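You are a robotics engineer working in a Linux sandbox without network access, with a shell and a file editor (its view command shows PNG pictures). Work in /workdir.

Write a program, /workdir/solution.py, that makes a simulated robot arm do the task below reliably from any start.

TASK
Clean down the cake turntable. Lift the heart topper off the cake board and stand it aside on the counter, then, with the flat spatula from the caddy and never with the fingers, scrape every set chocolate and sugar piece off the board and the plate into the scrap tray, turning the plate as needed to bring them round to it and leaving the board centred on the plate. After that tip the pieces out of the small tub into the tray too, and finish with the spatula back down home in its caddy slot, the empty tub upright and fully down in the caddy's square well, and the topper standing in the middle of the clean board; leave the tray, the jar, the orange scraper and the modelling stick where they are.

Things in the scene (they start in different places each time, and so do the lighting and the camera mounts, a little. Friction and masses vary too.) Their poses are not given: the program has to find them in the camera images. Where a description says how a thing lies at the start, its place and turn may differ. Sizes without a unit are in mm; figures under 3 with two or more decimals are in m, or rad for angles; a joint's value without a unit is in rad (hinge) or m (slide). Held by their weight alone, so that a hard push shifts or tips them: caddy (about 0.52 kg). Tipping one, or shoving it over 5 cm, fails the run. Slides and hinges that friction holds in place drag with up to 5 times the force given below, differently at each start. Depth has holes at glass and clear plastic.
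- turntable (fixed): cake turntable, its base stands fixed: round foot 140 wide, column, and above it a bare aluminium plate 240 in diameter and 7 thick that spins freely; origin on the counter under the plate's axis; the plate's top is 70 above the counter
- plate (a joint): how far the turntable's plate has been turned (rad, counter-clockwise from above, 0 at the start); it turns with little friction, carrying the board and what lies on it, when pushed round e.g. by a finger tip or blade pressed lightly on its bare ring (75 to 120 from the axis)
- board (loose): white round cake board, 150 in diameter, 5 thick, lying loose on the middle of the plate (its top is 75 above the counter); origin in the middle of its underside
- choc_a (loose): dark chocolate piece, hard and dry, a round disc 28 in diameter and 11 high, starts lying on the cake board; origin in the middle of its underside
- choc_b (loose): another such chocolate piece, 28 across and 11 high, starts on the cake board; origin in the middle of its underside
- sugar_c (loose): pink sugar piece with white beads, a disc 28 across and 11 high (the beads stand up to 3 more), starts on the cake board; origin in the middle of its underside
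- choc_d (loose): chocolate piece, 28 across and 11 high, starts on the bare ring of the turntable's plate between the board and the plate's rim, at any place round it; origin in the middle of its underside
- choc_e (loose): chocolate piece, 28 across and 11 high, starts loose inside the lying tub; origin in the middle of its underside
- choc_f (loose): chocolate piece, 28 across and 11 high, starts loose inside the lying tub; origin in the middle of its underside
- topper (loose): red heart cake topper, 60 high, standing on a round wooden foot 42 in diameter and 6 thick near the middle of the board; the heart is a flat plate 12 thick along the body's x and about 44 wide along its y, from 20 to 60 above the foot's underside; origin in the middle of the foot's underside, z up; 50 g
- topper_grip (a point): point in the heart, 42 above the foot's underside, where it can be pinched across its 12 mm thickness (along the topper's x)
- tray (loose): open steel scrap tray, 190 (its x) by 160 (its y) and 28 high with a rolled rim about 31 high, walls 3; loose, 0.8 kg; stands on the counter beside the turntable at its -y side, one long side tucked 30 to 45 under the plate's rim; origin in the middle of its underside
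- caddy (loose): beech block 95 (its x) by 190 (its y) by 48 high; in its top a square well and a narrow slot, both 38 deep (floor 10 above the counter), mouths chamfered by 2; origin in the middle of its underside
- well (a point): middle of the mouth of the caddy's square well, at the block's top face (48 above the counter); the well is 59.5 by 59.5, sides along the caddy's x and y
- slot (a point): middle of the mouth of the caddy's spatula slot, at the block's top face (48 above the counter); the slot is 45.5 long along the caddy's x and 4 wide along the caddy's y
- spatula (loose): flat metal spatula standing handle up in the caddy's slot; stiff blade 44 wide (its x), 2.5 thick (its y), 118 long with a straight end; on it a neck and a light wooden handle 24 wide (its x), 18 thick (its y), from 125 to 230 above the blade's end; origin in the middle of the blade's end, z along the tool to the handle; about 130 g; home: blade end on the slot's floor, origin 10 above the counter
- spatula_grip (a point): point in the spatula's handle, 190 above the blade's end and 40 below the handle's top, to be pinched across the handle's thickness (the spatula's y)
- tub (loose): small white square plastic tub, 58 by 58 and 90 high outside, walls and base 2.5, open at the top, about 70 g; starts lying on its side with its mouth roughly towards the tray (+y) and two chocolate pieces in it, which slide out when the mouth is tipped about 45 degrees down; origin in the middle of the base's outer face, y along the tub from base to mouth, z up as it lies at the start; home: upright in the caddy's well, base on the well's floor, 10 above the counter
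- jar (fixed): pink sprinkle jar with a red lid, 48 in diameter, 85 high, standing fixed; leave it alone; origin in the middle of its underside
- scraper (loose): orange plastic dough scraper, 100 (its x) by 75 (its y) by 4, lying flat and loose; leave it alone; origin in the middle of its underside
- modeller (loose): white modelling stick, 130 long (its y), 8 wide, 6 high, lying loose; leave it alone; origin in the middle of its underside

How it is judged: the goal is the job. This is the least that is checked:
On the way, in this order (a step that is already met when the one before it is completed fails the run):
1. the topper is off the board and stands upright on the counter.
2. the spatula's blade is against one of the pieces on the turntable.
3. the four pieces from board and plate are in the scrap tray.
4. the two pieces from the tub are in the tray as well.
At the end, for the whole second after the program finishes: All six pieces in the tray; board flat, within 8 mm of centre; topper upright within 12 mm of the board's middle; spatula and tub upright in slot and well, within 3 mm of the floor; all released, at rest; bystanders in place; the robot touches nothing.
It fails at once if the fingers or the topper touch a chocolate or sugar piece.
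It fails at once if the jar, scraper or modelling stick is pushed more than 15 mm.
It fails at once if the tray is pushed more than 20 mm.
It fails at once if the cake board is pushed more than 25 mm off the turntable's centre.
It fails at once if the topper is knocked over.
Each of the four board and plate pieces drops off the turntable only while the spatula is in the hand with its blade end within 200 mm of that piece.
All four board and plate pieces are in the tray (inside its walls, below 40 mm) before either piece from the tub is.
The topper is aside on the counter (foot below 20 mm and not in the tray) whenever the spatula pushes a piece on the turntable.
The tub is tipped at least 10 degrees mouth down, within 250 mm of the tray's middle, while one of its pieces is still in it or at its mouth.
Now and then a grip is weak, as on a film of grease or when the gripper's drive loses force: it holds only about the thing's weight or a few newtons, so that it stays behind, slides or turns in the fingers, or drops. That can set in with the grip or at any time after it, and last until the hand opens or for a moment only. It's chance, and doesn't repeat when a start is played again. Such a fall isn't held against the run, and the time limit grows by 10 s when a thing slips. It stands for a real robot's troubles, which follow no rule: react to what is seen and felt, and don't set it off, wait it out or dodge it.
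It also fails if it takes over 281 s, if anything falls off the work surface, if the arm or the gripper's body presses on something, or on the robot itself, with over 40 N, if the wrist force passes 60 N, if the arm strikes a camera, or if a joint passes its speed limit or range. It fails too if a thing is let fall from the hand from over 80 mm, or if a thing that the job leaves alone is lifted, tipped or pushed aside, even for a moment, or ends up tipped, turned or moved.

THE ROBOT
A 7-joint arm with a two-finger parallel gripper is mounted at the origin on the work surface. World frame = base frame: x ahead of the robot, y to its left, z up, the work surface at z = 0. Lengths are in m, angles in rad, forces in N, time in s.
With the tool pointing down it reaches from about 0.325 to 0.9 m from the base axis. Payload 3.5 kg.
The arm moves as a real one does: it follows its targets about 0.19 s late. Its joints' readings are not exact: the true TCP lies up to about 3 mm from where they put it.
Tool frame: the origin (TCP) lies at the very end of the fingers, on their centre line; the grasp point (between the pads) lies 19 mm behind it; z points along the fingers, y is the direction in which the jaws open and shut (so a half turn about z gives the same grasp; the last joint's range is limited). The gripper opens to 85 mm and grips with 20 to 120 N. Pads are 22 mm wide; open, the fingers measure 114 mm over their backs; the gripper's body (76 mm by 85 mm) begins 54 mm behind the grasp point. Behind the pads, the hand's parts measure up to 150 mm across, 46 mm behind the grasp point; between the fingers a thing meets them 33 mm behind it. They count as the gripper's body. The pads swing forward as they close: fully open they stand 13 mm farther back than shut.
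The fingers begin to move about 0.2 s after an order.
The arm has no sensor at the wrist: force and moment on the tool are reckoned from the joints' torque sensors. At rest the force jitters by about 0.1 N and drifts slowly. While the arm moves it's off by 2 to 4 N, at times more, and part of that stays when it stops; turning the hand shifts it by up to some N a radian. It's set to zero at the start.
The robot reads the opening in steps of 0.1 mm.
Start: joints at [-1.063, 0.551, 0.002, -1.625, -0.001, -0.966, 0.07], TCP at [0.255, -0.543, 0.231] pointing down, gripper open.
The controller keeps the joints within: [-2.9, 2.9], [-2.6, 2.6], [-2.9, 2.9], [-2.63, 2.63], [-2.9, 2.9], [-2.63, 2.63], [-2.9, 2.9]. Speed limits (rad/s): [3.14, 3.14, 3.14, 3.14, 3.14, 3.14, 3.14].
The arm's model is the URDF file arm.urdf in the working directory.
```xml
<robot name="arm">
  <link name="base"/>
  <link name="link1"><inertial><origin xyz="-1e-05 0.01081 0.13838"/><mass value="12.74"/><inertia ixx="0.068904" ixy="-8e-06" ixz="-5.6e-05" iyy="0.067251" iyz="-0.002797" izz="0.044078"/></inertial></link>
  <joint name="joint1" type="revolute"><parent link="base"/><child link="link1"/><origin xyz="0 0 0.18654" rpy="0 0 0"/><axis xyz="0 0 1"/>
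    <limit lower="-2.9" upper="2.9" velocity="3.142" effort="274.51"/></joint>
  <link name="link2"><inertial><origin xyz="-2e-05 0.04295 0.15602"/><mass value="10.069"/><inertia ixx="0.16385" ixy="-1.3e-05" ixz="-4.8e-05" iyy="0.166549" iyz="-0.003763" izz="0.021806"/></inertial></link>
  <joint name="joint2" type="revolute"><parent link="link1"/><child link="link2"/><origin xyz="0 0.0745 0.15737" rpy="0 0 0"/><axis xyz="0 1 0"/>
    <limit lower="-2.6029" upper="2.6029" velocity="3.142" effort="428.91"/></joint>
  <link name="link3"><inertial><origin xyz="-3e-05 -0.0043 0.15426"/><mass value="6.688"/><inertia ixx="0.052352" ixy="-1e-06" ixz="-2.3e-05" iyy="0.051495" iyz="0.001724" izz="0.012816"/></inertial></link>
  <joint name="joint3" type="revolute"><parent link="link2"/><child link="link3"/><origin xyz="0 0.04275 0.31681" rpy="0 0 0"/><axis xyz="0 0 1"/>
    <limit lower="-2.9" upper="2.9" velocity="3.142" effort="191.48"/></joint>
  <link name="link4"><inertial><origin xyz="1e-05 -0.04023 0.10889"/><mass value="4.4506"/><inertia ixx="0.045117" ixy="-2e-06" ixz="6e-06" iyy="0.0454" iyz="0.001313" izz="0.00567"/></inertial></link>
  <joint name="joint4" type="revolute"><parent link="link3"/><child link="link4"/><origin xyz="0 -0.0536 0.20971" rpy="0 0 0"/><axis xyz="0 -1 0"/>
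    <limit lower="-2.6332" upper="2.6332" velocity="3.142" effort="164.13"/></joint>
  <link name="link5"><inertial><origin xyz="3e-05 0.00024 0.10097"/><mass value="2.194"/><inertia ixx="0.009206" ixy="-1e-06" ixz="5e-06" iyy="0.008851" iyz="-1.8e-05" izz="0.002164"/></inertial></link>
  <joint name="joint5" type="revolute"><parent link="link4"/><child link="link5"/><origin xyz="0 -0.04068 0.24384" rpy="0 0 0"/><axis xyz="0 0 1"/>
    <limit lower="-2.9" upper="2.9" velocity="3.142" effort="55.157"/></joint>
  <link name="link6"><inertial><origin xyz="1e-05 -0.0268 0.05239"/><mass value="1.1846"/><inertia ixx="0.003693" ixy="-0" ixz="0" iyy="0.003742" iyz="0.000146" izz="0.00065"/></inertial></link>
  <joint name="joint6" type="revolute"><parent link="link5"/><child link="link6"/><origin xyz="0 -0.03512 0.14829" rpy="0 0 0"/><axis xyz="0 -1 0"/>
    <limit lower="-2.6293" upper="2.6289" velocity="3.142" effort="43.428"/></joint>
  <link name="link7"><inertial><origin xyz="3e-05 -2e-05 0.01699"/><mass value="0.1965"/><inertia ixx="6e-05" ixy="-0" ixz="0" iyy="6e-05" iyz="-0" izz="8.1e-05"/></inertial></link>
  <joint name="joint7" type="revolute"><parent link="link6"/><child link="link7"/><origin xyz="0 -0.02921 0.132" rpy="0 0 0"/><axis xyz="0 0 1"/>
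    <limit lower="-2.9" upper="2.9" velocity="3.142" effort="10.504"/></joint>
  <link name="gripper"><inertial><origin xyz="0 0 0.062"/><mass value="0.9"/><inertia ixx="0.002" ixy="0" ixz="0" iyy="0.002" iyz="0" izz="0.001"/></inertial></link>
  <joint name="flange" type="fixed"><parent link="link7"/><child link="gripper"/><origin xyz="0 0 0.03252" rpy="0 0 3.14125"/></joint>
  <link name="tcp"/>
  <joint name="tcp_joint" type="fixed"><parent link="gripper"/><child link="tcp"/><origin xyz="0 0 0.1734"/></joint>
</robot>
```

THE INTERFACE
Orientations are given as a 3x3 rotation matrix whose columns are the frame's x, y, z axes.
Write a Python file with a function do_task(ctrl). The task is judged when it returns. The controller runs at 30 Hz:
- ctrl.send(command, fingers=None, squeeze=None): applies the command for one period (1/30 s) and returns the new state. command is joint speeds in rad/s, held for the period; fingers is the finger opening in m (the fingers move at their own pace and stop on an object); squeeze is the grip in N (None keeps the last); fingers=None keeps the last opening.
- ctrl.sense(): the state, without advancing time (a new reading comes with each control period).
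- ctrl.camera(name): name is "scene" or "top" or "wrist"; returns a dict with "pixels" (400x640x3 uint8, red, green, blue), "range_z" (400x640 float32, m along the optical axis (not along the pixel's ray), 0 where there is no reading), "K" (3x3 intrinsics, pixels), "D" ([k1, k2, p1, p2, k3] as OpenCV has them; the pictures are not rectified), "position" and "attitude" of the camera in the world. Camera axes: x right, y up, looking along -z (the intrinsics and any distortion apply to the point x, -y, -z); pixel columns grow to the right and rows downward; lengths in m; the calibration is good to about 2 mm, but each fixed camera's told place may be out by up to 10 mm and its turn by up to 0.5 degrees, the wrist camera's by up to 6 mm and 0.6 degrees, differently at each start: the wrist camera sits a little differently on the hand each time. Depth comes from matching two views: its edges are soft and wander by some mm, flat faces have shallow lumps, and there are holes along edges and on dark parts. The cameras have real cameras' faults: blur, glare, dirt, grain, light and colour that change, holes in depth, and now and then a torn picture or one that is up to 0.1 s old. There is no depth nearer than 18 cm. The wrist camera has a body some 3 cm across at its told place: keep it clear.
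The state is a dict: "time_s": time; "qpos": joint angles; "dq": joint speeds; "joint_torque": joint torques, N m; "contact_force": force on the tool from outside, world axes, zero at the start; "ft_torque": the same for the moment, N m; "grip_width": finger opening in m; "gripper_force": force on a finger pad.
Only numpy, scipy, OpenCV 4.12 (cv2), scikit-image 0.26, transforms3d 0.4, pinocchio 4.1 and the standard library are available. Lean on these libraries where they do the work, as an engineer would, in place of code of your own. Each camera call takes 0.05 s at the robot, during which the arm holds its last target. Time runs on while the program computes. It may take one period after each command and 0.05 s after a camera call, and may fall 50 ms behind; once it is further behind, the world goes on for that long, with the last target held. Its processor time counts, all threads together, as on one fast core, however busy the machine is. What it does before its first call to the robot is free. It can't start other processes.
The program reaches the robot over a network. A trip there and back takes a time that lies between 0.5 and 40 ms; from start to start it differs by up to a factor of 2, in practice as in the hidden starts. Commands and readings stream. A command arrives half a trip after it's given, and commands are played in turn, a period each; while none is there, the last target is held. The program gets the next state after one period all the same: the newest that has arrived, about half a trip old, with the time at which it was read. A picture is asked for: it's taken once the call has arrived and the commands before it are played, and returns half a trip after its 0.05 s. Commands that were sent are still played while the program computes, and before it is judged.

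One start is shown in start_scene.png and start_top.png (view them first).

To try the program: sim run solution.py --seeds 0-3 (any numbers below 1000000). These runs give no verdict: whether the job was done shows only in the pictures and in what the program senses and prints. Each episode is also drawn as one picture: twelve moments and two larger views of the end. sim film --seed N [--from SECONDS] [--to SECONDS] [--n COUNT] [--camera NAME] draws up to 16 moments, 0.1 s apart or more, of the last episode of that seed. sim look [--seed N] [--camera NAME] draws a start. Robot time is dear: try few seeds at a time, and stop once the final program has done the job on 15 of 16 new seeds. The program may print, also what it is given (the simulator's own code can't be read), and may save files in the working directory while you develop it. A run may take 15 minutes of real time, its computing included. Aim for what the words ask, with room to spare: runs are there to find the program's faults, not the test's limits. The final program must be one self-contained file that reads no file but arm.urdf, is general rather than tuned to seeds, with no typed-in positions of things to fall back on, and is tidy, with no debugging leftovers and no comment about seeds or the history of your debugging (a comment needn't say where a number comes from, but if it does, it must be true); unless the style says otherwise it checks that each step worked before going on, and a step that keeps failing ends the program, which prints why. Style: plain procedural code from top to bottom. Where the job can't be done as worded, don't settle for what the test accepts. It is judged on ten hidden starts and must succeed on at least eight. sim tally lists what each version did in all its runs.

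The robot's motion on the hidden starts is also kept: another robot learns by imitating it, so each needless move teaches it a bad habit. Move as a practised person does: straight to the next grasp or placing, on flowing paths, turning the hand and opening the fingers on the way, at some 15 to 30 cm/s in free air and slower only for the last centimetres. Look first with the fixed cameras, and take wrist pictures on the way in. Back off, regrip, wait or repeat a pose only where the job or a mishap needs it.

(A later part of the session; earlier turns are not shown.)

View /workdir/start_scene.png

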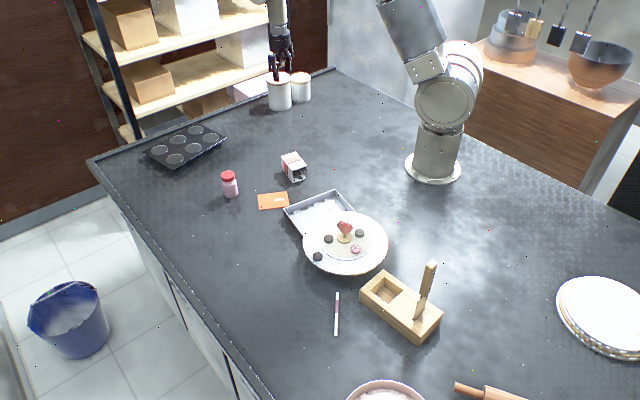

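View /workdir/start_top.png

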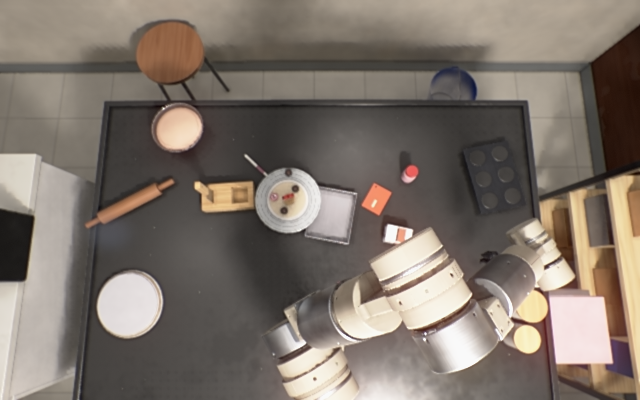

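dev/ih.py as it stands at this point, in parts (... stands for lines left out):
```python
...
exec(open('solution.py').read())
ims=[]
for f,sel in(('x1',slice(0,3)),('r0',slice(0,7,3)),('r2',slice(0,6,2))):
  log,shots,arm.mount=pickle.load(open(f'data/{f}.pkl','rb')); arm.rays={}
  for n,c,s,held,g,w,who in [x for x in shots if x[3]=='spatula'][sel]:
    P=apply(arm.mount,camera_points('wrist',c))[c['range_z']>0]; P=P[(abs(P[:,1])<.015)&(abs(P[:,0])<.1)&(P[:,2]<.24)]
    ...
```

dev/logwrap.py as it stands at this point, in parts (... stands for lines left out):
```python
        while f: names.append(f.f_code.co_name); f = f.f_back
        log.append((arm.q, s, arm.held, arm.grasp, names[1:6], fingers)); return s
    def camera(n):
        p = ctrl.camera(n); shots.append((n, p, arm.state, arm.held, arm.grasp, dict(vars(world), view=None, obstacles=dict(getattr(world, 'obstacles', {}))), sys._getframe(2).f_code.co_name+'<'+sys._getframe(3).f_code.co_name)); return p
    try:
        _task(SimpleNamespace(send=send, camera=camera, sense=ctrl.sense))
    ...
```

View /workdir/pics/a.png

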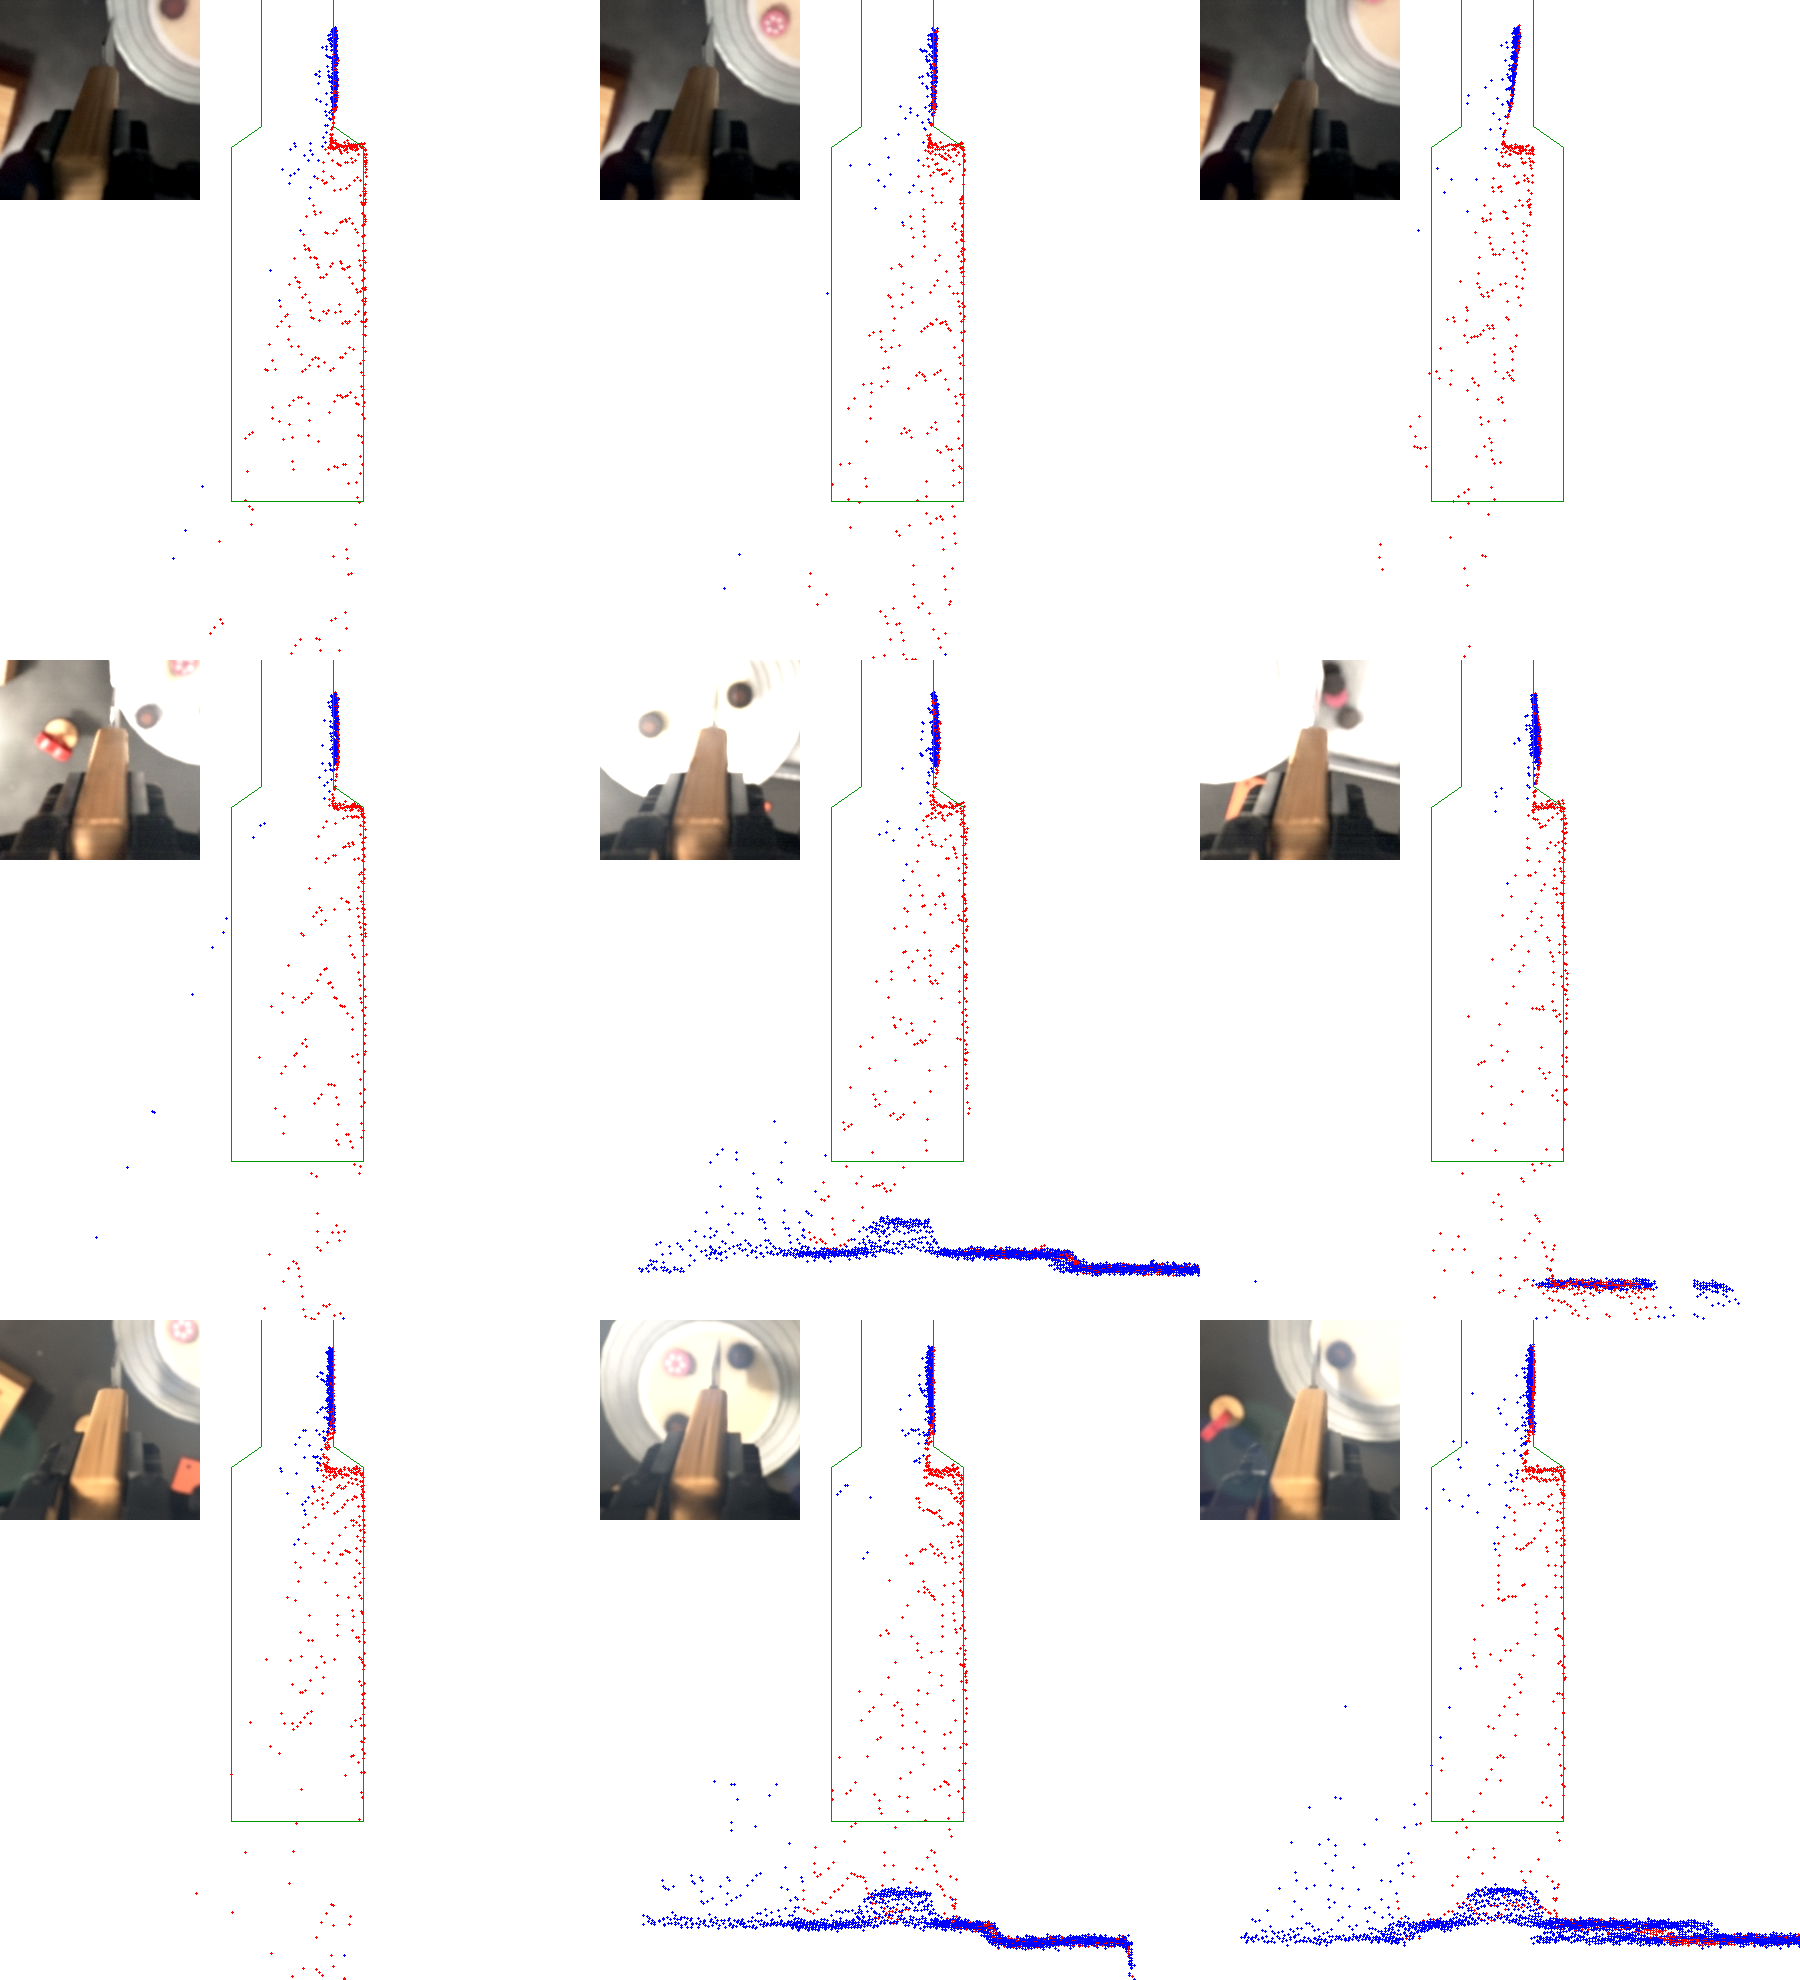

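```bash
cd /workdir; cp solution.py dev/old1.py; cat > parts/1.py <<'E'
"""Clean down the cake turntable.

The topper is stood aside, the pieces are scraped into the tray with the spatula, the tub is
emptied and stowed, and the topper goes back. The fixed cameras find things roughly, the wrist
camera's depth measures them on the way in, and every placing ends on a felt contact. A step that
goes wrong raises Mishap and is tried again from what is then seen; RuntimeError ends the program.

Lengths are in m, angles in rad. A pose is a 4x4 matrix in the world frame, a place is
(x, y, yaw) seen from above, and a grasp is the pose of the tool in the held thing's frame.
"""
from types import SimpleNamespace

import cv2
import numpy as np
import pinocchio as pin
from scipy import ndimage
from scipy.optimize import least_squares

# The arm
MODEL = pin.buildModelFromUrdf("arm.urdf")
DATA = MODEL.createData()
TCP = MODEL.getFrameId("tcp")
DT = 1 / 30
START_TARGET = np.array([-1.063, 0.551, 0.002, -1.625, -0.001, -0.966, 0.07])
# True joint angle minus reading, fitted to wrist pictures of the turntable and caddy in many poses
JOINT_OFFSET = np.array([0.0, -3.1, -2.2, -0.75, -2.3, -4.4, -8.25]) * 1e-3
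JOINT_RANGE = np.array([2.8, 2.4, 2.8, 2.55, 2.8, 2.35, 2.83])
JOINT_SPEED = np.array([0.9, 0.9, 1.0, 1.1, 1.6, 1.6, 1.9])
JOINT_EASE = np.array([1.0, 1.0, 0.5, 1.0, 0.4, 2.0, 2.0])  # how readily each joint is used
LEAD = 0.08  # s by which the targets run ahead, to make up for part of the arm's lag
BLEND = np.hanning(15)[1:-1] / np.hanning(15).sum()  # rounds corners, starts and stops
FAST, BRISK, MEDIUM, SLOW, CREEP = 0.28, 0.2, 0.14, 0.06, 0.005  # m/s
TURN_SPEED = 1.5  # rad/s
TOUCH_FORCE, SEAT_FORCE, PRESS_FORCE, BUMP_FORCE = 4.5, 8.0, 10.0, 18.0  # N
# Squeezes in N; with the light one a thing gives way in the pads rather than being rammed
LIGHT_GRIP, FIRM_GRIP, TOOL_GRIP, FAILING_GRIP = 25.0, 50.0, 100.0, 10.0
# Balls (x, y, z, radius) that cover links 6 and 5, and the arm's column as an obstacle
WRIST_BALLS = np.array([[0, -0.03, 0, 0.056], [0, 0.025, 0, 0.052], [0, 0.075, 0, 0.056],
                        [0, -0.029, 0.07, 0.046], [0, -0.029, 0.13, 0.046]])
FOREARM_BALLS = np.array([[0, 0, 0.05, 0.058], [0, 0, -0.06, 0.06]])
ARM_COLUMN = ((0, 0, 0), (0.12, 0.12, 0.12), 0.45)

# The hand, in the tool frame
GRASP_POINT = 0.019
FULLY_OPEN, PINCH_OPENING, WIDE_OPENING = 0.085, 0.045, 0.067
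CAMERA_PLACE = np.array([0.0672, 0.0119, -0.1423])
CAMERA_TURN = pin.exp3(pin.log3(np.array([[0.0002, 0.9642, 0.2652],
                                          [1.0, -0.0004, 0.0007],
                                          [0.0008, 0.2652, -0.9642]])))
# The corner of each open fingertip that is at its top right in a wrist picture
TIP_CORNERS = np.array([[0.00926, -0.0418, -0.013], [0.00926, 0.0522, -0.013]])

# The things; an outline is (half size along x, half size along y, corner radius)
PLATE_RADIUS, PLATE_TOP, BOARD_RADIUS, BOARD_TOP = 0.12, 0.070, 0.075, 0.075
PIECE_RADIUS, PIECE_HEIGHT = 0.014, 0.014
PLATE, BOARD, PIECE = (PLATE_RADIUS,) * 3, (BOARD_RADIUS,) * 3, (PIECE_RADIUS,) * 3
TRAY, TRAY_TOP, TRAY_FLOOR = (0.095, 0.08, 0.0), 0.031, 0.003
CADDY, CADDY_TOP, CADDY_FLOOR = (0.0475, 0.095, 0.0), 0.048, 0.010
WELL_Y, SLOT_Y = -0.045, 0.055  # along the caddy, measured in wrist pictures
JAR, JAR_TOP = (0.024,) * 3, 0.085
TUB_WIDTH, TUB_LENGTH = 0.058, 0.090
TUB_SIDE, TUB_END = (0.029, 0.045, 0.0), (0.029, 0.029, 0.0)
TOPPER, TOPPER_HEIGHT, HEART_THICKNESS, HEART_WIDTH = (0.023,) * 3, 0.060, 0.012, 0.044
SPATULA_LENGTH, BLADE_LENGTH, BLADE_HALF_WIDTH, BLADE_HALF_THICKNESS = 0.230, 0.118, 0.022, 0.00125
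HANDLE_WIDTH, HANDLE_THICKNESS, HANDLE_LENGTH = 0.024, 0.018, 0.105
HELD_BALLS = {  # balls that cover each thing, in its own frame
    "topper": np.array([(x, y, 0.008, 0.008) for x in (-0.01, 0.01) for y in (-0.01, 0.01)]),
    "spatula": np.array([(x, 0, z, 0.011) for x in (-0.011, 0.011) for z in (0.011, 0.06, 0.11)]),
    "tub": np.array([(x, y, z, 0.011) for x in (-0.021, 0.021) for y in (0.008, 0.045, 0.082)
                     for z in (-0.021, 0.021)])}

# The job
TOPPER_PINCH, SPATULA_PINCH = 0.027, 0.187  # height of the fingertips over the thing's origin
PARKING_REACH = 0.36  # how far from the turntable the topper may be put
BLADE_GAP = 0.0025  # between the blade's end and what it scrapes
BLADE_TRAVEL = 0.1  # height of the blade's end between strokes
RING = 0.1  # radius at which the blade turns the plate
POUR_TILT = 1.05
ENTRY_TILT = 0.12  # with which a thing goes into the caddy corner first
TRIES = 5

arm = SimpleNamespace()  # the robot: its targets, its latest readings and what it holds
world = SimpleNamespace()  # where things were last seen or put


class Mishap(Exception):
    """A step went wrong in a way that is worth another try."""


# ---------------------------------------------------------------- geometry

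def shift(x=0.0, y=0.0, z=0.0):
    pose = np.eye(4)
    pose[:3, 3] = x, y, z
    return pose


def turn(x=0.0, y=0.0, z=0.0):
    pose = np.eye(4)
    pose[:3, :3] = pin.exp3(np.array([x, y, z], float))
    return pose


def frame(origin, x_axis, z_axis):
    pose = shift(*origin)
    pose[:3, :3] = np.c_[x_axis, np.cross(z_axis, x_axis), z_axis]
    return pose


def standing(xy, z, yaw):
    """Pose of an upright thing."""
    return shift(xy[0], xy[1], z) @ turn(z=yaw)


def hand_down(xy, z, yaw):
    """Pose of the tool pointing down, with the camera on the side that yaw points to."""
    return standing(xy, z, yaw) @ turn(x=np.pi)


def leaning_grasp(tips, up, along, lean, camera_side):
    """Grasp that comes from up, leaning towards along; camera_side 1 puts the camera there too."""
    up, along = np.array(up, float), np.array(along, float)
    return frame(tips, camera_side * (np.cos(lean) * along - np.sin(lean) * up),
                 -np.cos(lean) * up - np.sin(lean) * along)


def raised(pose, height):
    return shift(z=height) @ pose


def at_least(pose, height):
    return raised(pose, max(height - pose[2, 3], 0.0))


def apply(pose, points):
    return points @ pose[:3, :3].T + pose[:3, 3]


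def heading(angle):
    return np.array([np.cos(angle), np.sin(angle)])


def bearing(vector):
    return np.arctan2(vector[1], vector[0])


def wrap(angle, period=2 * np.pi):
    return (angle + period / 2) % period - period / 2


def apart(points, spot):
    """Distance of points from a spot, seen from above."""
    return np.hypot(points[..., 0] - spot[0], points[..., 1] - spot[1])


def local(points, place):
    """The x and y of points in the frame of a place."""
    dx, dy = points[..., 0] - place[0], points[..., 1] - place[1]
    c, s = float(np.cos(place[2])), float(np.sin(place[2]))
    return c * dx + s * dy, c * dy - s * dx


def outside(points, place, outline):
    """Signed distance of points from an outline, seen from above."""
    x, y = local(points, place)
    x, y = abs(x) - outline[0] + outline[2], abs(y) - outline[1] + outline[2]
    return (np.hypot(np.maximum(x, 0), np.maximum(y, 0)) + np.minimum(np.maximum(x, y), 0)
            - outline[2])


def tool_pose(q):
    pin.framesForwardKinematics(MODEL, DATA, q)
    return DATA.oMf[TCP].homogeneous.copy()


def jacobian(q):
    return pin.computeFrameJacobian(MODEL, DATA, q, TCP, pin.LOCAL_WORLD_ALIGNED)


# ---------------------------------------------------------------- planning paths

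def track(q, pose, stride):
    """Joints near q that reach a tool pose; the spare freedom drifts to a plain posture."""
    drift = -0.4 * stride * np.sign(q) * np.clip((abs(q) - JOINT_RANGE + 0.4) / 0.2, 0, 2)
    drift[2] -= 0.5 * stride * q[2]
    drift[6] = 0.0
    for _ in range(6):
        now = tool_pose(q)
        error = np.concatenate([pose[:3, 3] - now[:3, 3], pin.log3(pose[:3, :3] @ now[:3, :3].T)])
        if abs(error).max() < 3e-5:
            return q
        slopes = jacobian(q)
        eased = slopes * JOINT_EASE
        q = q + drift + eased.T @ np.linalg.solve(eased @ slopes.T + 1e-6 * np.eye(6),
                                                  error - slopes @ drift)
        drift = np.zeros(7)
    return None


def plan_leg(first, goal, speed, grasp, long_way=False):
    """Joints and durations that take the held frame straight to goal, or None."""
    start = tool_pose(first) @ np.linalg.inv(grasp)
    travel = goal[:3, 3] - start[:3, 3]
    rotation = pin.log3(goal[:3, :3] @ start[:3, :3].T)
    if long_way:
        rotation *= 1 - 2 * np.pi / np.linalg.norm(rotation)
    length, angle = np.linalg.norm(travel), np.linalg.norm(rotation)
    n = int(max(length / 0.015, angle / 0.1)) + 1
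    q, joints, durations, pose = first, [], [], np.eye(4)
    for share in np.arange(1, n + 1) / n:
        pose[:3, :3] = pin.exp3(share * rotation) @ start[:3, :3]
        pose[:3, 3] = start[:3, 3] + share * travel
        previous, q = q, track(q, pose @ grasp, max(5 * length, angle) / n)
        if q is None or (abs(q) > JOINT_RANGE).any() or abs(q - previous).max() > 0.5:
            wrist_ran_out = q is not None and abs(q[6]) > JOINT_RANGE[6]
            if wrist_ran_out and angle > 1.0 and not long_way:
                return plan_leg(first, goal, speed, grasp, long_way=True)
            return None
        joints.append(q)
        durations.append(max(length / speed / n, angle / TURN_SPEED / n,
                             (abs(q - previous) / JOINT_SPEED).max(), 1e-6))
    return joints, durations


def make_path(joints, times):
    return SimpleNamespace(joints=np.array(joints), times=times, end=joints[-1], duration=times[-1])


def plan(start, waypoints, grasp=np.eye(4)):
    """Path through (pose, speed) waypoints of the held frame, or None if it can't be followed."""
    joints, durations = [start], [0.0]
    for goal, speed in waypoints:
        leg = plan_leg(joints[-1], goal, speed, grasp)
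        if leg is None:
            return None
        joints += leg[0]
        durations += leg[1]
    return make_path(joints, np.cumsum(durations))


def joined(first, second):
    return first and second and make_path(np.vstack([first.joints, second.joints[1:]]),
                                          np.r_[first.times, first.duration + second.times[1:]])


def extended(path, waypoints, grasp=np.eye(4)):
    return path and joined(path, plan(path.end, waypoints, grasp))


def postures(pose):
    """Different sets of joint angles that reach a tool pose."""
    found = []
    wrist = apply(pose, np.array([0, 0, -0.34]))
    for roll, pitch in ((0.0, -1.5), (-1.8, -1.3), (1.5, -1.3), (1.2, 1.2), (-1.2, 1.2)):
        q = np.array([bearing(wrist), 1.0, 0.0, -1.8, roll, pitch, 0.0])
        q[6] = bearing(tool_pose(q)[:3, :2].T @ pose[:3, 0])
        start = pin.SE3(tool_pose(q))
        for share in np.r_[np.linspace(0.125, 1, 8), 1.0]:
            if q is not None:
                q = track(q, pin.SE3.Interpolate(start, pin.SE3(pose), share).homogeneous, 0.15)
        if q is not None:
            q = wrap(q)
            if (abs(q) < JOINT_RANGE).all() and all(abs(q - other).max() > 0.5 for other in found):
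                found.append(q)
    return found


def swing(first, last):
    """Path that moves every joint evenly from one posture to another."""
    joints = np.linspace(first, last, 41)
    strides = np.linalg.norm(np.diff([tool_pose(q)[:3, 3] for q in joints], axis=0), axis=1)
    durations = np.maximum(strides / FAST, max((abs(last - first) / JOINT_SPEED).max() / 40, 1e-6))
    return make_path(joints, np.r_[0.0, np.cumsum(durations)])


def hand_balls(opening):
    """Balls (x, y, z, radius) in the tool frame that cover the hand and its camera."""
    half, back = opening / 2, 0.013 * (opening / FULLY_OPEN) ** 2
    balls = [(0, 0, -0.112, 0.046), (0, 0, -0.15, 0.046), (0, 0, -0.19, 0.05),
             (*CAMERA_PLACE, 0.026)]
    for side in (-1, 1):
        balls += [(0, side * (half + 0.004), -0.016 - back, 0.011),
                  (0, side * (half + 0.005), -0.032 - back, 0.013),
                  (0, side * (0.047 + 0.3 * half), -0.088, 0.016)]
        for edge in (-1, 1):
            balls += [(edge * 0.007, side * (half + 0.004), -0.004 - back, 0.005),
                      (edge * 0.009, side * (half + 0.008), -0.045 - back, 0.011),
                      (edge * 0.007, side * (half + 0.026), -0.051 - back, 0.009),
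                      (edge * 0.024, side * 0.026, -0.088, 0.016)]
    return np.array(balls)


def loaded_balls(name, grasp):
    """Balls in the tool frame that cover the hand and the thing that it holds."""
    held = HELD_BALLS[name]
    return np.vstack([hand_balls(TUB_WIDTH if name == "tub" else PINCH_OPENING),
                      np.c_[apply(np.linalg.inv(grasp), held[:, :3]), held[:, 3]]])


def note(name, place, outline, height):
    """Remember where a thing stands, so that paths keep clear of it."""
    world.obstacles[name] = (np.array(place[:3], float), outline, height)


def gap(centres, radii):
    """Least distance from balls to the counter and to what stands on it."""
    least = (centres[..., 2] - radii).min()
    for place, outline, height in [*world.obstacles.values(), ARM_COLUMN]:
        across, above = outside(centres, place, outline), centres[..., 2] - height
        distance = np.where(above > 0, np.hypot(np.maximum(across, 0), above), across)
        least = min(least, (distance - radii).min())
    return least


def gap_at(pose, balls):
    return gap(apply(pose, balls[:, :3]), balls[:, 3])


def charge(path, balls, margin=0.012):
    """Seconds charged for bringing the arm or balls on the tool closer than margin to anything;
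    infinite if the path won't do."""
    if path is None:
        return np.inf
    centres = [np.vstack([apply(tool_pose(q), balls[:, :3]),
                          apply(DATA.oMi[6].homogeneous, WRIST_BALLS[:, :3]),
                          apply(DATA.oMi[5].homogeneous, FOREARM_BALLS[:, :3])])
               for q in path.joints[::-2]]
    room = gap(np.array(centres), np.r_[balls[:, 3], WRIST_BALLS[:, 3], FOREARM_BALLS[:, 3]])
    return 300 * max(margin - room, 0) if room > 0 else np.inf


def transfer(start, goal, balls, grasp=np.eye(4), then=(), least_rise=0.0, least_drop=0.0):
    """Path up, across and down to a goal, no higher than it must be; and its price. The
    waypoints in then must be possible from its end."""
    now = tool_pose(start) @ np.linalg.inv(grasp)
    big_tilt = now[2, :3] @ goal[2, :3] < 0.8
    best, best_price = None, np.inf
    for rise, drop in ((0, 0), (0.035, 0), (0.07, 0), (0.07, 0.05), (0.11, 0.05), (0.12, 0.12),
                       (0.2, 0.12), (0.2, 0.2)):
        rise, drop = max(rise, least_rise), max(drop, least_drop)
        up = plan(start, [(raised(now, rise), BRISK)], grasp)
        if up is None:
            continue
        crossings = [plan(up.end, [(raised(goal, drop), FAST)], grasp)]
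        if big_tilt or crossings[0] is None:
            crossings += [swing(up.end, q) for q in postures(raised(goal, drop) @ grasp)]
        for across in filter(None, crossings):
            path = extended(joined(up, across), [(goal, BRISK)], grasp)
            if path and path.duration < best_price and plan(path.end, then, grasp):
                price = path.duration + charge(across, balls, 0.018)
                if price < best_price:
                    best, best_price = path, price
        if best and best_price < best.duration + 0.2:
            break
    return best, best_price

E
cat > parts/2.py <<'E'

# ---------------------------------------------------------------- moving the arm

def step(q):
    """Send one period's joint target and read the robot."""
    target = q + LEAD * (q - arm.q) / DT
    arm.state = arm.ctrl.send((target - arm.sent) / DT, fingers=arm.fingers, squeeze=arm.squeeze)
    arm.q, arm.sent = q, target


def pause(seconds):
    for _ in range(round(seconds / DT)):
        step(arm.q)


def halt(q):
    """Put the target at q at once, without the lead."""
    arm.q = arm.sent + np.clip(q - arm.sent, -0.06, 0.06)
    step(arm.q)


def brake(speed):
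    for share in np.linspace(0.75, 0, 4):
        step(arm.q + share * speed)


def nudged(q, offset):
    """Joints that put the tool a small offset from where q does."""
    return q + np.linalg.pinv(jacobian(q))[:, :3] @ offset


def measured_joints():
    return arm.state["qpos"] + JOINT_OFFSET


def held_pose(q=None):
    """Pose of the held thing (or of the empty tool) at joints q, by default the target's."""
    return tool_pose(arm.q if q is None else q) @ np.linalg.inv(arm.grasp)


def let_go():
    arm.held, arm.grasp = None, np.eye(4)


def watch_grip(speed):
    """Stop and raise Mishap if the held thing is gone or the squeeze has failed."""
    name = arm.held
    if name and arm.state["grip_width"] < arm.held_width - 0.005:
        world.lost[name] = held_pose(measured_joints())[:3, 3]
        let_go()
        brake(speed)
        raise Mishap(f"the {name} slipped out of the fingers")
    if name and not arm.grip_failed and arm.state["gripper_force"] < FAILING_GRIP:
        arm.grip_failed = True
        brake(speed)
        raise Mishap(f"the grip on the {name} went slack")


def play(path, touch_below=-1.0, touch_force=TOUCH_FORCE, adjust=None):
    """Follow a path, each target altered by adjust if given. Stop and return True if the held
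    thing lands on something while lower than touch_below."""
    if path is None:
        raise Mishap("the arm can't reach where it has to go")
    times = np.arange(2 - len(BLEND), path.duration / DT + len(BLEND)) * DT
    targets = np.array([np.convolve(np.interp(times, path.times, joint), BLEND, "valid")
                        for joint in path.joints.T]).T
    forces = [arm.state["contact_force"]] * 8  # the reading drifts: judge it by its recent past
    for q in targets:
        q = adjust(q) if adjust else q
        speed = q - arm.q
        step(q)
        force, height = arm.state["contact_force"], held_pose(measured_joints())[2, 3]
        arm.free_force = np.median(forces, axis=0)
        if height < touch_below and force[2] - arm.free_force[2] > touch_force:
            halt(nudged(q, [0, 0, height - held_pose()[2, 3]]))
            return True
        if np.linalg.norm(force - arm.free_force) > BUMP_FORCE and force[2] > min(
                arm.free_force[2] - 5, 5):
            halt(measured_joints())
            pause(0.2)
            raise Mishap("the hand bumped into something")
        forces = forces[-29:] + [force]
        watch_grip(speed)
    return False


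def move(*waypoints):
    """Take the held thing, or the empty hand, through (pose, speed) waypoints in one flow."""
    play(plan(arm.q, waypoints, arm.grasp))


def go_over(goal):
    """Path that takes the empty hand to a goal, clear of everything."""
    return transfer(arm.q, goal, hand_balls(max(arm.fingers, arm.state["grip_width"])))[0]


def steady_above(height):
    """An adjustment that takes out the sideways lag while the held thing goes straight down."""
    offset, wanted = np.zeros(3), []

    def adjust(q):
        wanted.append(held_pose(q)[:3, 3])
        actual = held_pose(measured_joints())[:3, 3]
        if len(wanted) > 4 and apart(wanted[-1], wanted[-5]) < 2e-4 and actual[2] > height:
            offset[:2] = np.clip(offset + 0.15 * (wanted[-1] - actual), -0.002, 0.002)[:2]
        return nudged(q, offset)
    return adjust


def land(path, pose, touch_from, touch_force=TOUCH_FORCE, steady_from=0.0):
    """Follow a path and go on down until the held thing lands; how far above pose it did, or
    None. A landing is expected from touch_from above the pose."""
    height = held_pose(path.end)[2, 3] - pose[2, 3] if path else 0.0
    last = [(raised(pose, above), speed)
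            for above, speed in ((0.006, SLOW), (0.001, 0.02), (-0.012, CREEP)) if above < height]
    if play(extended(path, last, arm.grasp), pose[2, 3] + touch_from, touch_force,
            steady_above(pose[2, 3] + steady_from)):
        return held_pose(measured_joints())[2, 3] - pose[2, 3]
    return None


def grip(name, pose, width, squeeze):
    """Close the fingers on a thing that is at pose."""
    arm.fingers, arm.squeeze = 0.0, squeeze
    pause(0.25)
    for _ in range(30):
        before = arm.state["grip_width"]
        pause(DT)
        if before - arm.state["grip_width"] < 0.0003 and before < width + 0.005:
            break
    if abs(arm.state["grip_width"] - width) > 0.005:
        raise Mishap(f"the fingers didn't close on the {name}")
    pause(0.1)
    inside = np.linalg.inv(tool_pose(arm.q)) @ pose  # the pads square the thing up and centre it
    inside[:3, 3] = (np.linalg.inv(tool_pose(measured_joints())) @ pose)[:3, 3] * [1, 0, 1]
    arm.held, arm.held_width, arm.grasp = name, arm.state["grip_width"], np.linalg.inv(inside)
    arm.grip_failed = False
    world.lost.pop(name, None)


def release(opening):
    """Open the fingers and wait until they have let go."""
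    free = min(arm.state["grip_width"] + 0.006, opening - 0.001)
    let_go()
    arm.fingers = opening
    for _ in range(30):
        pause(DT)
        if arm.state["grip_width"] > free:
            return
    raise RuntimeError("the fingers don't open")


def plan_pick(hand, opening):
    """Path that comes down from above into a grasp; and its price."""
    descent = [(raised(hand, 0.015), MEDIUM), (hand, SLOW)]
    balls = hand_balls(opening)
    if gap_at(hand, balls) <= 0:
        return None, np.inf
    over, price = transfer(arm.q, raised(hand, 0.06), balls, then=descent)
    down = over and plan(over.end, descent)
    return joined(over, down), price + charge(down, balls)


def pick(name, pose, grasp, width, opening, squeeze):
    """Come down on a thing and grip it."""
    world.obstacles.pop(name, None)
    path = plan_pick(pose @ grasp, opening)[0]
    world.lost[name] = pose[:3, 3]  # until it is in the hand
    arm.fingers = opening
    play(path)
    grip(name, pose, width, squeeze)


def plan_carry(start, name, grasp, goals, least_rise=0.0):
    """Cheapest path that brings a held thing over one of its goals; that goal; and the price.
    A goal is (pose to end in, pose to come to first)."""
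    balls, hand = loaded_balls(name, grasp), hand_balls(WIDE_OPENING if name == "tub" else 0.03)
    best, best_goal, best_price = None, None, np.inf
    for goal, over in goals:
        if gap_at(goal @ grasp, hand) < 0.003:
            continue
        path, price = transfer(start, over, balls, grasp, [(goal, SLOW)], least_rise, 0.025)
        price += charge(path and plan(path.end, [(goal, SLOW)], grasp), hand)
        if price < best_price:
            best, best_goal, best_price = path, goal, price
    return best, best_goal, best_price


def corner_first(home, toward, half, aside, height, tilt):
    """A pose at the mouth of the caddy, tilted so that the bottom corner on one side is lowest."""
    corner = shift(*(home[:2, 3] + half * toward), home[2, 3])
    return (shift(*(aside * tilt / ENTRY_TILT * toward), CADDY_TOP - CADDY_FLOOR + height) @ corner
            @ turn(x=-tilt * toward[1], y=tilt * toward[0]) @ np.linalg.inv(corner) @ home)


def insert(lead_in, home, toward, half, tries):
    """Follow a path to the caddy and lower the held thing to its floor; True if it got there.
    Each try is (tilt, offset in the caddy's frame). Tilted, the low corner goes in with room to
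    spare and slides up to the wall; the chamfers themselves grip too well to guide it."""
    depth = CADDY_TOP - CADDY_FLOOR
    for tilt, offset in tries:
        aim = shift(*(turn(z=world.caddy[2])[:2, :2] @ offset)) @ home
        entry = [(corner_first(aim, toward, half, aside, height, tilt * share), speed)
                 for aside, height, share, speed in ((-0.003, 0.012, 1, SLOW), (-0.003, 0.003, 1, 0.04),
                                                     (-0.003, -0.0035, 1, 0.014))]
        if tilt:
            against_wall = corner_first(aim, toward, half, 0.0015, -0.004, tilt)
            aim = shift(*(0.001 * toward)) @ aim
            entry += [(against_wall, 0.014), (raised(aim, depth - 0.008), 0.022)]
        short = land(extended(lead_in, entry, arm.grasp), aim, depth + 0.03, SEAT_FORCE, depth)
        if short is not None and 0.0035 < short < depth - 0.007:
            short = land(plan(arm.q, []), aim, depth, SEAT_FORCE + 4, depth)
        if short is None or short < 0.0035:
            return short is not None
        lead_in = plan(arm.q, [(at_least(held_pose(), CADDY_TOP + 0.016), SLOW)], arm.grasp)
        if short > depth + 0.012:
            break
    play(lead_in)
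    return False

E
cat > parts/3.py <<'E'

# ---------------------------------------------------------------- pictures

def pixel_rays(picture, pixels):
    """Rays of unit depth through pixels, in the camera's frame."""
    flat = cv2.undistortPoints(np.asarray(pixels, np.float32).reshape(-1, 1, 2),
                               picture["K"], picture["D"]).reshape(-1, 2)
    return np.c_[flat[:, 0], -flat[:, 1], -np.ones(len(flat), np.float32)]


def project(picture, camera, points):
    """Pixels at which a camera at a pose sees points."""
    seen = apply(np.linalg.inv(camera), points).reshape(-1, 3) * [1, -1, -1]
    pixels = cv2.projectPoints(seen, np.zeros(3), np.zeros(3), picture["K"], picture["D"])[0]
    return pixels.reshape(*points.shape[:-1], 2)


def camera_points(name, picture):
    """The depth picture as points in the camera's frame."""
    depth = picture["range_z"]
    if name not in arm.rays:
        rows, columns = np.indices(depth.shape)
        arm.rays[name] = pixel_rays(picture, np.dstack([columns, rows])).reshape(*depth.shape, 3)
    return arm.rays[name] * depth[..., None]


def camera_pose(position, attitude):
    return frame(position, attitude[:, 0], attitude[:, 2])


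def counter_plane(picture, points, camera, band):
    """The counter's slopes along x and y and its height under the camera, as they appear."""
    points = apply(camera, points[::5, ::5][picture["range_z"][::5, ::5] > 0])
    points = points[(abs(points[:, 2]) < band) & (apart(points, (0, 0)) < 1.0)]
    if len(points) < 200:
        raise Mishap("too little of the counter is in view")
    terms = np.c_[points[:, :2] - camera[:2, 3], np.ones(len(points))]
    keep = abs(points[:, 2] - np.median(points[:, 2])) < band / 2
    for _ in range(4):
        plane = np.linalg.lstsq(terms[keep], points[keep, 2], rcond=None)[0]
        error = abs(points[:, 2] - terms @ plane)
        keep = error < 3 * np.median(error[keep])
    return plane


def make_view(picture, points, camera):
    """A picture with its camera's pose and its points in the world (NaN where there is none)."""
    points = apply(camera.astype(np.float32), points)
    points[picture["range_z"] == 0] = np.nan
    return SimpleNamespace(picture=picture, camera=camera, points=points, z=points[..., 2])


def fixed_view(name):
    """A fixed camera's view, levelled on the counter and shifted to agree with the others."""
    picture = arm.ctrl.camera(name)
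    points = camera_points(name, picture)
    camera = camera_pose(picture["position"], picture["attitude"])
    a, b, height = counter_plane(picture, points, camera, 0.04)
    camera[:3, :3] = turn(x=-b, y=a)[:3, :3] @ camera[:3, :3]
    camera[:3, 3] += np.r_[world.camera_shift[name], -height]
    return make_view(picture, points, camera)


def true_tool_pose(picture):
    """Where the tool really was when a wrist picture was taken."""
    told = (camera_pose(picture["position"], picture["attitude"])
            @ np.linalg.inv(camera_pose(CAMERA_PLACE, CAMERA_TURN)))
    return told @ np.linalg.inv(tool_pose(arm.state["qpos"])) @ tool_pose(measured_joints())


def wrist_view():
    """The wrist camera's view, its depth scaled and levelled to put the counter at z = 0."""
    picture = arm.ctrl.camera("wrist")
    points, camera = camera_points("wrist", picture), true_tool_pose(picture) @ arm.mount
    a, b, height = counter_plane(picture, points, camera, 0.012)
    view = make_view(picture, points * np.float32(camera[2, 3] / (camera[2, 3] - height)), camera)
    view.z -= a * (view.points[..., 0] - camera[0, 3]) + b * (view.points[..., 1] - camera[1, 3])
    return view


def look(path):
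    """Follow a path and take a wrist picture as the arm comes to rest."""
    play(path)
    pause(0.12)
    return wrist_view()


def fingertip_pixels(pictures):
    """The fingertips are too near to have depth: find the top right corners of their holes."""
    hole = np.all([picture["range_z"] == 0 for picture in pictures], axis=0)
    hole = cv2.morphologyEx(hole.astype(np.uint8), cv2.MORPH_OPEN, np.ones((3, 3), np.uint8))
    corners = []
    for u, v in project(pictures[0], camera_pose(CAMERA_PLACE, CAMERA_TURN), TIP_CORNERS).astype(int):
        tops = v + 30 - np.argmin(hole[v + 30:v - 40:-1, u - 75:u - 30], axis=0)
        top = int(np.percentile(tops, 70)) + 1
        rights = u - 30 + np.argmin(hole[top + 2:top + 8, u - 30:u + 40], axis=1)
        rights = rights[abs(rights - np.sort(rights)[2]) <= 2]
        corners.append((rights.mean() - 0.5, top - 0.5))
    return corners


def calibrate_wrist_camera():
    """Find how the camera sits on the hand, from the counter's tilt and the open fingertips."""
    pictures = [arm.ctrl.camera("wrist") for _ in range(2)]
    picture, tool = pictures[0], true_tool_pose(pictures[0])
    told = camera_pose(picture["position"], picture["attitude"])
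    a, b, _ = counter_plane(picture, camera_points("wrist", picture), told, 0.015)
    up_in_camera = np.array([-a, -b, 1.0]) @ picture["attitude"]
    rays = pixel_rays(picture, fingertip_pixels(pictures))

    def mount(x):
        return camera_pose(CAMERA_PLACE + x[3:], pin.exp3(x[:3]) @ CAMERA_TURN)

    def errors(x):
        tips = apply(np.linalg.inv(mount(x)), TIP_CORNERS)
        tilt = ((tool @ mount(x))[:3, :3] @ up_in_camera)[:2]
        return np.r_[tilt, (tips[:, :2] / -tips[:, 2:] - rays[:, :2]).ravel(), 0.1 * x[2]]

    x = least_squares(errors, np.zeros(6), method="lm").x
    if abs(x[:3]).max() > 0.02 or abs(x[3:]).max() > 0.009:
        raise Mishap("the fingertips are not where the wrist camera should see them")
    arm.mount = mount(x)


# ---------------------------------------------------------------- finding shapes

def grid(centre, reach, cell):
    """The x and y of the cells of a square round centre."""
    n = round(2 * reach / cell)
    return np.asarray(centre[:2]) - reach + (np.indices((n, n)).transpose(1, 2, 0) + 0.5) * cell


def height_map(view, centre, reach, cell, ceiling=0.27):
    """Highest point in each cell of a square round centre (NaN where unseen), and the cells."""
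    cells = grid(centre, reach, cell)
    n, points = len(cells), view.points[view.z < ceiling]
    i, j = np.round((points[:, :2] - cells[0, 0]) / cell).astype(int).T
    inside = (i >= 0) & (i < n) & (j >= 0) & (j < n)
    heights = np.full(n * n, -1.0, np.float32)
    np.maximum.at(heights, (i * n + j)[inside], points[inside, 2])
    heights = heights.reshape(n, n)
    heights = np.where(heights > -1, heights, cv2.dilate(heights, np.ones((2, 2), np.uint8)))
    heights[heights == -1] = np.nan
    return heights, cells


def best_match(on, cells, outline, allowed, rim=False):
    """Place at which an outline (filled, or its rim) best fits the cells that are on; and score."""
    cell = cells[1, 0, 0] - cells[0, 0, 0]
    n = int((np.hypot(*outline[:2]) + 0.016) / cell)
    patch = np.mgrid[-n:n + 1, -n:n + 1].transpose(1, 2, 0) * cell
    best = (np.r_[cells[0, 0], 0.0], -np.inf)
    for yaw in [0.0] if outline[2] else np.arange(0, np.pi, np.pi / 18):
        distance = outside(patch, (0, 0, yaw), outline)
        inner = abs(distance) < 0.005 if rim else distance < 0
        band = (distance > 0.005) & (distance < 0.016)
        if rim:
            band |= (distance < -0.008) & (distance > -0.02)
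        kernel = (inner / inner.sum() - band / band.sum()).astype(np.float32)
        score = cv2.filter2D(on.astype(np.float32), -1, kernel, borderType=cv2.BORDER_CONSTANT)
        score = np.where(allowed, score, -np.inf)
        at = np.unravel_index(score.argmax(), score.shape)
        if score[at] > best[1]:
            best = (np.r_[cells[at], yaw], score[at])
    return best


def match_near(view, guess, outline, top, band, reach):
    """Rough place of a flat top face within reach of a guess; and how well it matches."""
    heights, cells = height_map(view, guess, np.hypot(*outline[:2]) + reach + 0.02, 0.004)
    return best_match(abs(heights - top) < band, cells, outline, apart(cells, guess) < reach)


def fit_outline(points, place, outline):
    """Refine a place to put points on the outline; also the share of the points that agree."""
    points, x = points.astype(float), np.r_[place, 0.0]  # x[3] is how far inside it they lie
    for tolerance in (0.004, 0.001):
        x = least_squares(lambda x: np.r_[outside(points, x, outline) + x[3],
                                          0.5 * (x[3] - 0.001), 1e-3 * (x[2] - place[2])],
                          x, loss="cauchy", f_scale=tolerance, x_scale=[1, 1, 15, 1],
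                          max_nfev=12).x
    return x[:3], np.mean(abs(outside(points, x, outline) + x[3]) < 0.002)


def measure(view, guess, outline, top, band=0.004):
    """Exact place of a flat top face that lies near a guess, or None if it isn't there."""
    place, score = match_near(view, guess, outline, top, band, 0.03)
    face = abs(view.z - top) < band
    face[face] = outside(view.points[face], place, outline) < 0.015
    face = cv2.morphologyEx(face.astype(np.uint8), cv2.MORPH_CLOSE, np.ones((3, 3), np.uint8))
    contours = cv2.findContours(face, cv2.RETR_EXTERNAL, cv2.CHAIN_APPROX_NONE)[0]
    pixels = np.vstack([np.zeros((0, 2), int)] + [c[:, 0] for c in contours if len(c) > 40])
    edge = view.points[pixels[:, 1], pixels[:, 0]]
    edge = edge[abs(outside(edge, place, outline)) < 0.012]
    if score < 0.25 or len(edge) < 60:
        return None
    place, agreement = fit_outline(edge, place, outline)
    return place if agreement > 0.4 else None


def discs(on, off, cells):
    """Centres of the piece-sized discs among the cells that are on."""
    n = round(PIECE_RADIUS / (cells[1, 0, 0] - cells[0, 0, 0]))
    disc = (np.hypot(*np.mgrid[-n:n + 1, -n:n + 1]) < n).astype(np.float32)
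    evidence, centres = (on - 0.5 * off).astype(np.float32), []
    while True:
        score = cv2.filter2D(evidence, -1, disc / disc.sum(), borderType=cv2.BORDER_CONSTANT)
        if score.max() < 0.3:
            return centres
        centres.append(cells[np.unravel_index(score.argmax(), score.shape)])
        evidence[apart(cells, centres[-1]) < PIECE_RADIUS + 0.003] = -0.5


def top_face(points):
    """Frame (z out of it, y along it) and size of the top flat face of a cluster of points."""
    triples = points[np.random.default_rng(0).integers(len(points), size=(150, 3))]
    normals = np.cross(triples[:, 1] - triples[:, 0], triples[:, 2] - triples[:, 0])
    normals /= np.linalg.norm(normals, axis=1, keepdims=True) + 1e-12
    flat = abs(points @ normals.T - (triples[:, 0] * normals).sum(axis=1)) < 0.0012
    face = points[flat[:, np.argmax(flat.sum(axis=0) * (abs(normals[:, 2]) > 0.5))]]
    for _ in range(2):
        normal = np.linalg.eigh(np.cov(face.T))[1][:, 0]
        normal *= np.sign(normal[2])
        level = points @ normal
        face = points[abs(level - np.percentile(level, 90)) < 0.003]
    across = np.cross([0.0, 1.0, 0.0], normal)
    plane = frame(face.mean(axis=0), across / np.linalg.norm(across), normal)
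    centre, size, angle = cv2.minAreaRect(
        (1e3 * apply(np.linalg.inv(plane), face)[:, :2]).astype(np.float32))
    yaw = np.radians(angle) + (np.pi / 2 if size[0] > size[1] else 0)
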